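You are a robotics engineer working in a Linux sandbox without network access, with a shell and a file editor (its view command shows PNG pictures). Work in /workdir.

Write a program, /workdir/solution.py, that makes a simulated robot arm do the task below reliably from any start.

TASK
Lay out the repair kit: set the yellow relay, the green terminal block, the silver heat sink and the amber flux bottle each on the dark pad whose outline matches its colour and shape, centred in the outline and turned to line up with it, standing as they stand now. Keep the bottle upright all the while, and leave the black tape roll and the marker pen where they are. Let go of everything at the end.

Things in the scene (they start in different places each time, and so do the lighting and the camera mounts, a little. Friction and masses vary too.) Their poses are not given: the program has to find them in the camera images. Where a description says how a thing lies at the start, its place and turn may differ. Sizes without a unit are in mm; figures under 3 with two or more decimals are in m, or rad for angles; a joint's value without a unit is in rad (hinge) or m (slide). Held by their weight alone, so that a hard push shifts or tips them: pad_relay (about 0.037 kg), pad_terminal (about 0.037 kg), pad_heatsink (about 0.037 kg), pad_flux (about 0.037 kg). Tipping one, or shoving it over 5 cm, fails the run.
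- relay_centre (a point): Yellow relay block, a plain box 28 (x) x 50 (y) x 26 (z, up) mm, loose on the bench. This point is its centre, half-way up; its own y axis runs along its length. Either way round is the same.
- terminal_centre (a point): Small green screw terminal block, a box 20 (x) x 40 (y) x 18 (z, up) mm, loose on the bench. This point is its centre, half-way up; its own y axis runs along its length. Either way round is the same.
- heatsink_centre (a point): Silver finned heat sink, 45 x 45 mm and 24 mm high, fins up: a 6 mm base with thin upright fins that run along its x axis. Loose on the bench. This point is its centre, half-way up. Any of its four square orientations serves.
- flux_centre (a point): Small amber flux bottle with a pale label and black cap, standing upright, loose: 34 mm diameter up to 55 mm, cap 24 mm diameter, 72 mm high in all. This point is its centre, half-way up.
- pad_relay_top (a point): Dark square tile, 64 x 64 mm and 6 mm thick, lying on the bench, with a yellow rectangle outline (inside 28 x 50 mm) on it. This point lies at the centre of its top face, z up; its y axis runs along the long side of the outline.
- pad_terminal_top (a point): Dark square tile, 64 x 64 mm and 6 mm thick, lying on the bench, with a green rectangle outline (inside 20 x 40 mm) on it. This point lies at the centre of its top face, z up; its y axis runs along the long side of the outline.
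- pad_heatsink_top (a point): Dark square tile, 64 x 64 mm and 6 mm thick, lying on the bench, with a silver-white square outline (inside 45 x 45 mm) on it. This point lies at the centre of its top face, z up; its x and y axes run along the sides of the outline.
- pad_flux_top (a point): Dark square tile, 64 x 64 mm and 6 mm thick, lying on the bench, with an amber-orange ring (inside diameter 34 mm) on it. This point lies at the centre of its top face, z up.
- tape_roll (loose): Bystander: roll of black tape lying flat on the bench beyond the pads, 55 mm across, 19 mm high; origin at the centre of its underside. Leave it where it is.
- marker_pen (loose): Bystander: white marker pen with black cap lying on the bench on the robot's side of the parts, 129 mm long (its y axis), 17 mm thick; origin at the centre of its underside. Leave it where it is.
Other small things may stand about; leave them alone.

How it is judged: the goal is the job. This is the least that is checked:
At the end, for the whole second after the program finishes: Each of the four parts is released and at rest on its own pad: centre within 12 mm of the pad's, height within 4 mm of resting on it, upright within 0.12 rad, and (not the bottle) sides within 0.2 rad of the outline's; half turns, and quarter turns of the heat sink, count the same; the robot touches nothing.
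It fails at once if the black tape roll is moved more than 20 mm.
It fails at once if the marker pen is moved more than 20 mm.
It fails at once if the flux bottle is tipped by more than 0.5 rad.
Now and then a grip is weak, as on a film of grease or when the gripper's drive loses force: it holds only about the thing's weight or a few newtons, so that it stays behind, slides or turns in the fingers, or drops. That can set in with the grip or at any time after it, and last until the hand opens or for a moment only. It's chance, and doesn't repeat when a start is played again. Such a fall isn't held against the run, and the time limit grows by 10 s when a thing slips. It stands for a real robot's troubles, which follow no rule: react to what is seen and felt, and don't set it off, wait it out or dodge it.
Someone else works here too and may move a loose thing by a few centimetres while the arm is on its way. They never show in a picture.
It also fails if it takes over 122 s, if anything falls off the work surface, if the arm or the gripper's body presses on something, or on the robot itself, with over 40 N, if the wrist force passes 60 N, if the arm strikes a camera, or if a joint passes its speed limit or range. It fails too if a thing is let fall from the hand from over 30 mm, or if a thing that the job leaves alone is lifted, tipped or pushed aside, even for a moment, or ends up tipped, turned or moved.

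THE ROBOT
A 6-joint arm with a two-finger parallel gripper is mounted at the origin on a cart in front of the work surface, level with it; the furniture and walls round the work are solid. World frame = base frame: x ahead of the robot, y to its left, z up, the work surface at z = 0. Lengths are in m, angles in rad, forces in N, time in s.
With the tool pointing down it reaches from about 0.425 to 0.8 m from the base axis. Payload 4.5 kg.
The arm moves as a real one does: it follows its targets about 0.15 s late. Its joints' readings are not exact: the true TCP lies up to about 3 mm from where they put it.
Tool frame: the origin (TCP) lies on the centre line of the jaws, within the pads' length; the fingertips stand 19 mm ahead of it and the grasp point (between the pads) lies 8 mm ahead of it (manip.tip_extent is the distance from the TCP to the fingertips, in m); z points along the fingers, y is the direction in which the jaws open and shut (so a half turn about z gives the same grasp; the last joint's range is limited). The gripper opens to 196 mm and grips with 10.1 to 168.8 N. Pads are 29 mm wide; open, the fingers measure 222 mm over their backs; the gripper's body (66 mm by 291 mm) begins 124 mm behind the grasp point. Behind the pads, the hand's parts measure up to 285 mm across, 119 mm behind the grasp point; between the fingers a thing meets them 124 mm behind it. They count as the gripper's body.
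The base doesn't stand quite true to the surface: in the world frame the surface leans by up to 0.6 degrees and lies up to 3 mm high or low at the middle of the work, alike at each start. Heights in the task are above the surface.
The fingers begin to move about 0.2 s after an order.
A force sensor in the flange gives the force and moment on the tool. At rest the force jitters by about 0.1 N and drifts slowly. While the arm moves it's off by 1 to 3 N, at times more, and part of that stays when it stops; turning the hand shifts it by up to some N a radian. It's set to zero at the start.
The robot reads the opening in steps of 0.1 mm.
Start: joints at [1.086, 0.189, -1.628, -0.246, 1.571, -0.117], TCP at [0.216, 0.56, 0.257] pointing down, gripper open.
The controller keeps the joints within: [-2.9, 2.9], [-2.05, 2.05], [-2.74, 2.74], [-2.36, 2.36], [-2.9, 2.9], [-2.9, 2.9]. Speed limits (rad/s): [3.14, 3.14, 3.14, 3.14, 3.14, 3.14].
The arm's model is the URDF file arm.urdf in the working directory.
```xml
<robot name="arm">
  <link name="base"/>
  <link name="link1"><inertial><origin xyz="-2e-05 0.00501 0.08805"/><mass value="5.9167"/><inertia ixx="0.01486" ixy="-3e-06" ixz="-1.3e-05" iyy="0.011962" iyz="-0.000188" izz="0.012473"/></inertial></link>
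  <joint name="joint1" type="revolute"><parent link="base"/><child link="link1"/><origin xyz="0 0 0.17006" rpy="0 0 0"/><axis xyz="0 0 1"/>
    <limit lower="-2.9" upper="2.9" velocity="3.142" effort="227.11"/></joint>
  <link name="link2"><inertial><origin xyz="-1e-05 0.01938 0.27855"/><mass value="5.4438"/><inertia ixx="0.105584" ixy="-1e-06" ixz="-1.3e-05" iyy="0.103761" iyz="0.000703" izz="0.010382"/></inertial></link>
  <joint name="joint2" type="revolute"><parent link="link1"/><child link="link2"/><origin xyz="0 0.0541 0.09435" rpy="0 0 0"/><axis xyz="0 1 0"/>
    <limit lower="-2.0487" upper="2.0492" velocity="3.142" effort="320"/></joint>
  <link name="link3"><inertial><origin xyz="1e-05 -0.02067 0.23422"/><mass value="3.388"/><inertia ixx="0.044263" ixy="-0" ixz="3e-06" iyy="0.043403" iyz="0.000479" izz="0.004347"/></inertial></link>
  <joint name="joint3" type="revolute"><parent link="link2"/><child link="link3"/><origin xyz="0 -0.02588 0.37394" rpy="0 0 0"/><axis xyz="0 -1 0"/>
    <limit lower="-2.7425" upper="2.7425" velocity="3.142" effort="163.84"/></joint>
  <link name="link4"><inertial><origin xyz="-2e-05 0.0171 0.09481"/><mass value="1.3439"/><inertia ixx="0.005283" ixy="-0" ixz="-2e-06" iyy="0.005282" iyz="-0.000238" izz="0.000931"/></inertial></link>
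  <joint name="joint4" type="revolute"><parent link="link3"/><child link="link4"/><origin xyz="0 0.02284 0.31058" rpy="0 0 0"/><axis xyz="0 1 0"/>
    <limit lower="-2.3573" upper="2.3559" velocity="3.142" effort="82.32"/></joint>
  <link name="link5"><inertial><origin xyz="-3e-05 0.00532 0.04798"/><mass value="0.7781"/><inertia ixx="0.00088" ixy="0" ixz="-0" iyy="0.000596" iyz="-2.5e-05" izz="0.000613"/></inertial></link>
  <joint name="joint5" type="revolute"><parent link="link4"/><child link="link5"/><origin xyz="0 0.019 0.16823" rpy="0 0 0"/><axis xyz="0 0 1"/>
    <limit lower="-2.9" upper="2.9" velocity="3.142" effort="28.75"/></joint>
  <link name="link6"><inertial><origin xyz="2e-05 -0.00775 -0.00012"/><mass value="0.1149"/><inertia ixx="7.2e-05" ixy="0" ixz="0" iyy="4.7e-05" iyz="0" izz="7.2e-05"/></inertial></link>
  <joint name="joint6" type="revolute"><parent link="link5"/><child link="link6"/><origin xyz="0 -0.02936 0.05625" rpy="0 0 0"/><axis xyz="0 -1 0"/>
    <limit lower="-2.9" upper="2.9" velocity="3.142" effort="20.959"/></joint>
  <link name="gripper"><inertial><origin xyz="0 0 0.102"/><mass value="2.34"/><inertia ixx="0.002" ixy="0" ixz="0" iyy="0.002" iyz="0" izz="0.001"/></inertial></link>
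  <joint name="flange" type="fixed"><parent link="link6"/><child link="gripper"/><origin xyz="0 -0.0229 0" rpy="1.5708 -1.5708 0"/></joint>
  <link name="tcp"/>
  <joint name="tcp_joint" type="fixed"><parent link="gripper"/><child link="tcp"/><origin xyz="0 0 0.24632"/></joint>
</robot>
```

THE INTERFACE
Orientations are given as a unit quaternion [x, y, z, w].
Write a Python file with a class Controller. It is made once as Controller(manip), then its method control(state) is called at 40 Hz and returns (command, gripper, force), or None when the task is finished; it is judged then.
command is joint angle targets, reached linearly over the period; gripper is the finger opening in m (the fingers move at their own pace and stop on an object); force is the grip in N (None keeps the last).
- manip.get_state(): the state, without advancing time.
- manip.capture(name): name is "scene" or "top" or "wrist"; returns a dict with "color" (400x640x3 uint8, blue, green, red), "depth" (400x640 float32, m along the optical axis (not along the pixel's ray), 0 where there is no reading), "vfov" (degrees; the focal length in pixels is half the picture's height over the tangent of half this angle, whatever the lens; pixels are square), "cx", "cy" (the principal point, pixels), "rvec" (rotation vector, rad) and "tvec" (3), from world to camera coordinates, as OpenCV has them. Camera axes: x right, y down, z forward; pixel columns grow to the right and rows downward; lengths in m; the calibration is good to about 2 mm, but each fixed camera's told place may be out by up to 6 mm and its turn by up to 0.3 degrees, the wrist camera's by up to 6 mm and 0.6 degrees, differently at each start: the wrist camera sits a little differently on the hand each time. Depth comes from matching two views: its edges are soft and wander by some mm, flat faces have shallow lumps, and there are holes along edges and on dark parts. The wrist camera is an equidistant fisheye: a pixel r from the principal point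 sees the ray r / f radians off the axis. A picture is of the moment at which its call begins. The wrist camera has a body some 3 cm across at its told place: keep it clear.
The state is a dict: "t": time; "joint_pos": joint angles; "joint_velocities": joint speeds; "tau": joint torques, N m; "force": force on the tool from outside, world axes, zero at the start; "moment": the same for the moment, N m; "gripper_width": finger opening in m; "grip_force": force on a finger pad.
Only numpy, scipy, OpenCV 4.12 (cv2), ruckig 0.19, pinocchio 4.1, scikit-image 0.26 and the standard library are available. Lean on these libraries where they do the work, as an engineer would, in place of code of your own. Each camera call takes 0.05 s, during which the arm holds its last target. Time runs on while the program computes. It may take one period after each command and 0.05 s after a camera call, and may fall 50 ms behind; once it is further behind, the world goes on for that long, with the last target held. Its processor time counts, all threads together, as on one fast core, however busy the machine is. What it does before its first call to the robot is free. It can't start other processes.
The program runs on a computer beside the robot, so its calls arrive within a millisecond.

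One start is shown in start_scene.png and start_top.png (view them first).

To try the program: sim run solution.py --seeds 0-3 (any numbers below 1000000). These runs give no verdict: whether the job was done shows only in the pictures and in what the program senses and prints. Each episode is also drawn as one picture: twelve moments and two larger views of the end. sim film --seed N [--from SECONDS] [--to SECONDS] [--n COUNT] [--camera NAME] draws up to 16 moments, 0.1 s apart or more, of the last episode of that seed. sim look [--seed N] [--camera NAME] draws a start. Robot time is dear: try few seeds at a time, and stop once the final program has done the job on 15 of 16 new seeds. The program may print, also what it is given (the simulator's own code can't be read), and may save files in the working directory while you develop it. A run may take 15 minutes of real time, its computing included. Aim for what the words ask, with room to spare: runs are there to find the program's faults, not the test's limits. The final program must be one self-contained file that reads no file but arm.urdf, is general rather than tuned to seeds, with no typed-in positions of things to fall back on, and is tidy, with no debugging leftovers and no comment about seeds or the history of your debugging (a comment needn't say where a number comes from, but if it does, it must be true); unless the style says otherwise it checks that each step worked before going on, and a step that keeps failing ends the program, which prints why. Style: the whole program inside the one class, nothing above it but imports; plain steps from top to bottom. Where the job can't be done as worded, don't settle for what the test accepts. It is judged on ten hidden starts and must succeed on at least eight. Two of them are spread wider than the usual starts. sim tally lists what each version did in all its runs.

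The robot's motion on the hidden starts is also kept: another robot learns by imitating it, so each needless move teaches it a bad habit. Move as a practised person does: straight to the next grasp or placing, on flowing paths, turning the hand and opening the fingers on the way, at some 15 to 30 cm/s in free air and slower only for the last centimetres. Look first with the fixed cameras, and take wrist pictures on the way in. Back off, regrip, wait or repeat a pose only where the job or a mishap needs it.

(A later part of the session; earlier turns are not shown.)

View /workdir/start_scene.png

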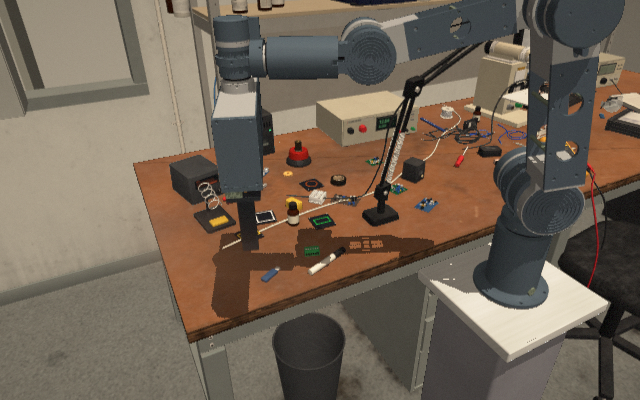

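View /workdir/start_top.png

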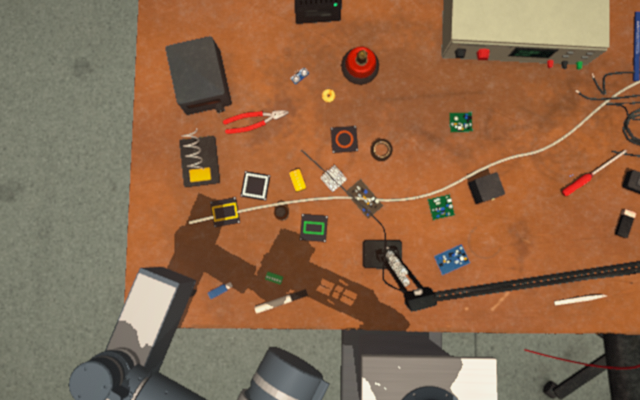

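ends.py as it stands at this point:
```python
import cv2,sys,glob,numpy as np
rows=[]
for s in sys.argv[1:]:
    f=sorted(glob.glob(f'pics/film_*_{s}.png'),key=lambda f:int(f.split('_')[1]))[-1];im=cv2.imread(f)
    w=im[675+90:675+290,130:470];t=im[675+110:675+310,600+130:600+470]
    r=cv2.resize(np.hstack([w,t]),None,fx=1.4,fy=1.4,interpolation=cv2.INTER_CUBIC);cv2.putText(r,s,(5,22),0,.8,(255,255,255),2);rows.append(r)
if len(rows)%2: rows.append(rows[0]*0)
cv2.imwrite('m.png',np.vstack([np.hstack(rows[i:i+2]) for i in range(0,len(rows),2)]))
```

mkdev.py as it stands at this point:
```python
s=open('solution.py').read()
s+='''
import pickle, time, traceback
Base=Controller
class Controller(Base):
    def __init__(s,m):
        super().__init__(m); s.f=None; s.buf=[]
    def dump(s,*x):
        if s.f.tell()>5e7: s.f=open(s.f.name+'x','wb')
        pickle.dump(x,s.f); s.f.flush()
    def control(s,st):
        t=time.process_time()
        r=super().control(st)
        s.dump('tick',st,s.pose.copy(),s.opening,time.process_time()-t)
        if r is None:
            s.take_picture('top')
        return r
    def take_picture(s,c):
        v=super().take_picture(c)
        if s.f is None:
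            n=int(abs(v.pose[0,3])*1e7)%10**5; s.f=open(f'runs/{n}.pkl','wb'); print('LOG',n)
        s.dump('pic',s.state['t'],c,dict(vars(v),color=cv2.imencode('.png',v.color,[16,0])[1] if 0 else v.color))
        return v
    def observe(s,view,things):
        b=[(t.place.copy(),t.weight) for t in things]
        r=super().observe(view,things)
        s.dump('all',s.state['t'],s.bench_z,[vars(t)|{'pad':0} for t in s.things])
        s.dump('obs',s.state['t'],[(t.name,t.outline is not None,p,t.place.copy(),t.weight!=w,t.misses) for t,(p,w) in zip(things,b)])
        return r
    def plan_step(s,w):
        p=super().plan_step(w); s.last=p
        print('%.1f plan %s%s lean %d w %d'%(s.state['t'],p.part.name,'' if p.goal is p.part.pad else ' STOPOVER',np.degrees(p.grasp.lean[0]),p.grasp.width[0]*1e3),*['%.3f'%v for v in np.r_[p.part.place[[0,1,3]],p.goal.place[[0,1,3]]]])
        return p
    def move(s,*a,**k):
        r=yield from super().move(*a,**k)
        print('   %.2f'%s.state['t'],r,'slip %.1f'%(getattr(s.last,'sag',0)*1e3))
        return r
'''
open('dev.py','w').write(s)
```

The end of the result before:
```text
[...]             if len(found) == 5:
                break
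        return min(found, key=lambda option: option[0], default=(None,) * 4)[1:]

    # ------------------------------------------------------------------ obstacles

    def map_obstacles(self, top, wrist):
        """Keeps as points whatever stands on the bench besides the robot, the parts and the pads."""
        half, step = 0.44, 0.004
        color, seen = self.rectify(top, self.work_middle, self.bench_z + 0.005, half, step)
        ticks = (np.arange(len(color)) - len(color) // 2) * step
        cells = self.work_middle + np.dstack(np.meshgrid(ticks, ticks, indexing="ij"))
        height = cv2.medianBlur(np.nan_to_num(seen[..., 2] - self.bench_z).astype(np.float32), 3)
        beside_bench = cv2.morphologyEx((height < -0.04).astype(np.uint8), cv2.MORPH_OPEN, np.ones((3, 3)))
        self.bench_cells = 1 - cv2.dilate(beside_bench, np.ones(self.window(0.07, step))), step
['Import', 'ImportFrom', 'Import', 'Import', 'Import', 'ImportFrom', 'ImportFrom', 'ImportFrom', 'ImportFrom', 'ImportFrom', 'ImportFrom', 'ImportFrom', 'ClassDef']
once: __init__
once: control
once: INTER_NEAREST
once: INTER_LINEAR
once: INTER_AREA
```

```bash
cd /workdir && md5sum solution.py && sim run solution.py --seeds 200-203 2>&1 | grep -v drawn; python3 ends.py 200 201 202 203
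```

View /workdir/m.png

```text
a30ab1e9f32a009b52fa2afba05b97e5  solution.py
seed 200: ran (21.88 s, 1.81 s of it while the program computed)
  peaks (forces smoothed over 0.04 s; joint_speed as a share of its limit): {'wrist_N': 5.97, 'joint_speed': 0.56}
  printed:
    The relay is on its pad, 0.7 mm and 0.04 rad off.
    The terminal is on its pad, 1.0 mm and 0.00 rad off.
    The heat sink is on its pad, 0.5 mm and 0.01 rad off.
    The bottle is on its pad, 0.5 mm and 0.00 rad off.
seed 201: ran (19.72 s, 0.7 s of it while the program computed)
  peaks (forces smoothed over 0.04 s; joint_speed as a share of its limit): {'wrist_N': 7.27, 'joint_speed': 0.42}
  printed:
    The relay is on its pad, 0.9 mm and 0.02 rad off.
    The terminal is on its pad, 0.2 mm and 0.01 rad off.
    The heat sink is on its pad, 0.9 mm and 0.01 rad off.
    The bottle is on its pad, 0.8 mm and 0.00 rad off.
seed 202: ran (22.01 s, 0.88 s of it while the program computed)
  peaks (forces smoothed over 0.04 s; joint_speed as a share of its limit): {'wrist_N': 4.14, 'joint_speed': 0.53}
  printed:
    The relay is on its pad, 0.7 mm and 0.03 rad off.
    The terminal is on its pad, 0.3 mm and 0.02 rad off.
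    The heat sink is on its pad, 1.1 mm and 0.01 rad off.
    The bottle is on its pad, 0.6 mm and 0.00 rad off.
seed 203: ran (36.01 s, 7.21 s of it while the program computed)
  peaks (forces smoothed over 0.04 s; joint_speed as a share of its limit): {'wrist_N': 8.25, 'joint_speed': 0.53}; upsets: ['relay was moved 23 mm at 1.6 s']
  printed:
    The relay is not where it was expected: looking again.
    The grip on the bottle is weak.
    Putting the bottle back.
    The relay is on its pad, 0.1 mm and 0.02 rad off.
    The terminal is on its pad, 0.3 mm and 0.02 rad off.
    The heat sink is on its pad, 1.4 mm and 0.01 rad off.
    The bottle is on its pad, 0.4 mm and 0.00 rad off.
4 run
```

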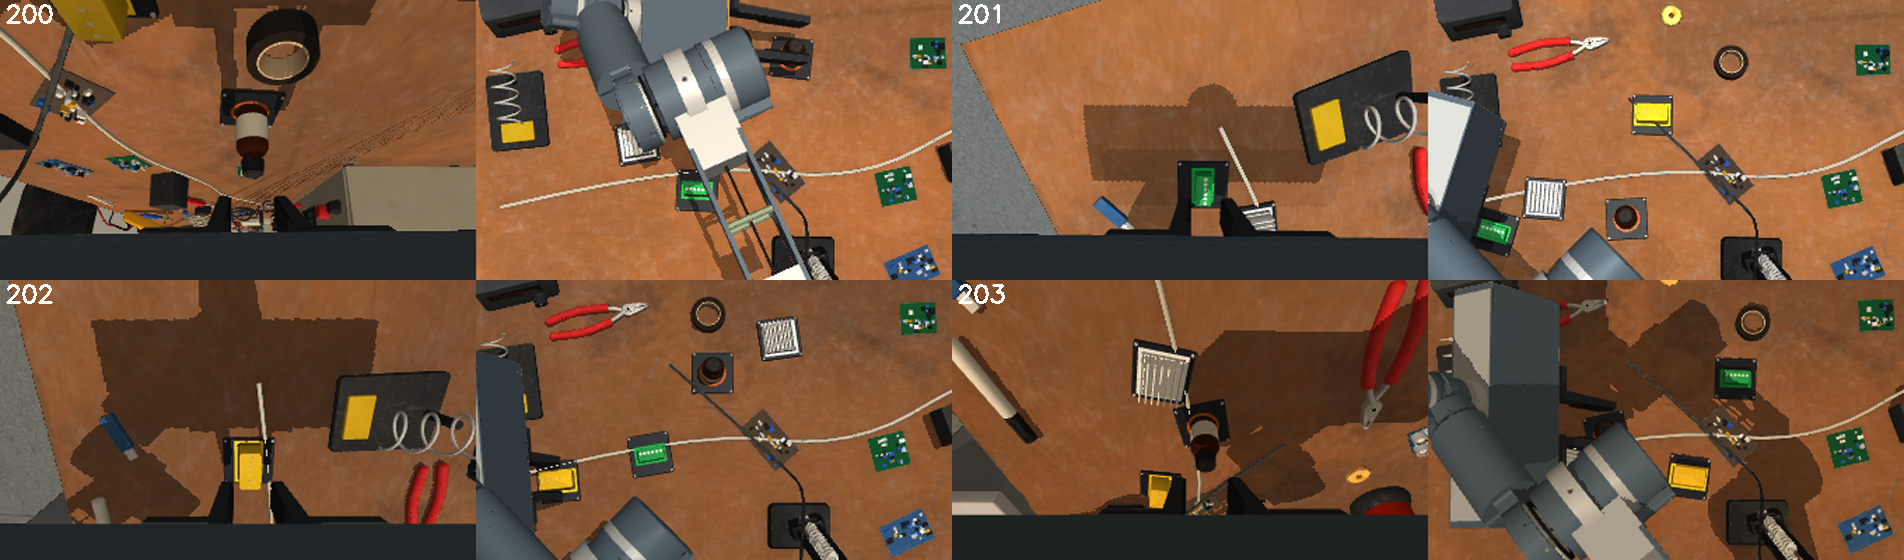

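```bash
cd /workdir && export OMP_NUM_THREADS=1 OPENBLAS_NUM_THREADS=1; rm -f runs/*; python3 - <<'E'
s=open('mkdev.py').read()
s=s.replace("        p=super().plan_step(w); s.last=p\n","        s.dump('plan',s.state,{k:v for k,v in vars(s).items() if k in('parts','things','pose','home','opening','bench_z','work_middle','bench_cells','low_obstacles','tall_obstacles')})\n        t=time.process_time();p=super().plan_step(w); s.last=p;print('   cpu %.2f'%(time.process_time()-t))\n")
open('mkdev.py','w').write(s)
E
python3 mkdev.py; sim run dev.py --seeds 203 2>&1 | grep -v drawn
```

```text
seed 203: ran (28.33 s, 3.68 s of it while the program computed)
  peaks (forces smoothed over 0.04 s; joint_speed as a share of its limit): {'wrist_N': 7.99, 'joint_speed': 0.58}; upsets: ['relay was moved 23 mm at 1.5 s']
  printed:
    LOG 3361
       cpu 0.22
    0.0 plan relay lean 35 w 28 0.418 0.507 0.129 0.461 0.219 3.008
       2.11 changed slip 0.0
    The relay is not where it was expected: looking again.
       cpu 0.23
    2.1 plan relay lean 35 w 28 0.409 0.529 0.182 0.461 0.219 3.008
       3.32 arrived slip 0.0
       5.99 touched slip 0.0
       cpu 2.44
    6.0 plan heat sink lean 0 w 45 0.351 0.394 0.185 0.480 0.412 1.377
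       10.65 arrived slip 0.0
       12.65 touched slip 0.0
       cpu 0.45
    12.7 plan terminal STOPOVER lean 29 w 20 0.384 0.241 2.531 0.354 0.241 0.462
       15.02 arrived slip 0.0
       17.09 touched slip 0.0
       cpu 0.16
    17.1 plan terminal lean 64 w 20 0.354 0.241 3.604 0.616 0.145 -0.026
       18.74 arrived slip 0.0
       21.37 touched slip 0.0
       cpu 0.10
    21.4 plan bottle lean 35 w 34 0.407 0.310 0.000 0.528 0.344 0.000
       23.83 arrived slip 0.0
       25.83 touched slip 0.0
       26.93 arrived slip 0.0
    The relay is on its pad, 0.2 mm and 0.02 rad off.
    The terminal is on its pad, 0.5 mm and 0.03 rad off.
    The heat sink is on its pad, 1.2 mm and 0.00 rad off.
    The bottle is on its pad, 0.3 mm and 0.00 rad off.
1 run
```

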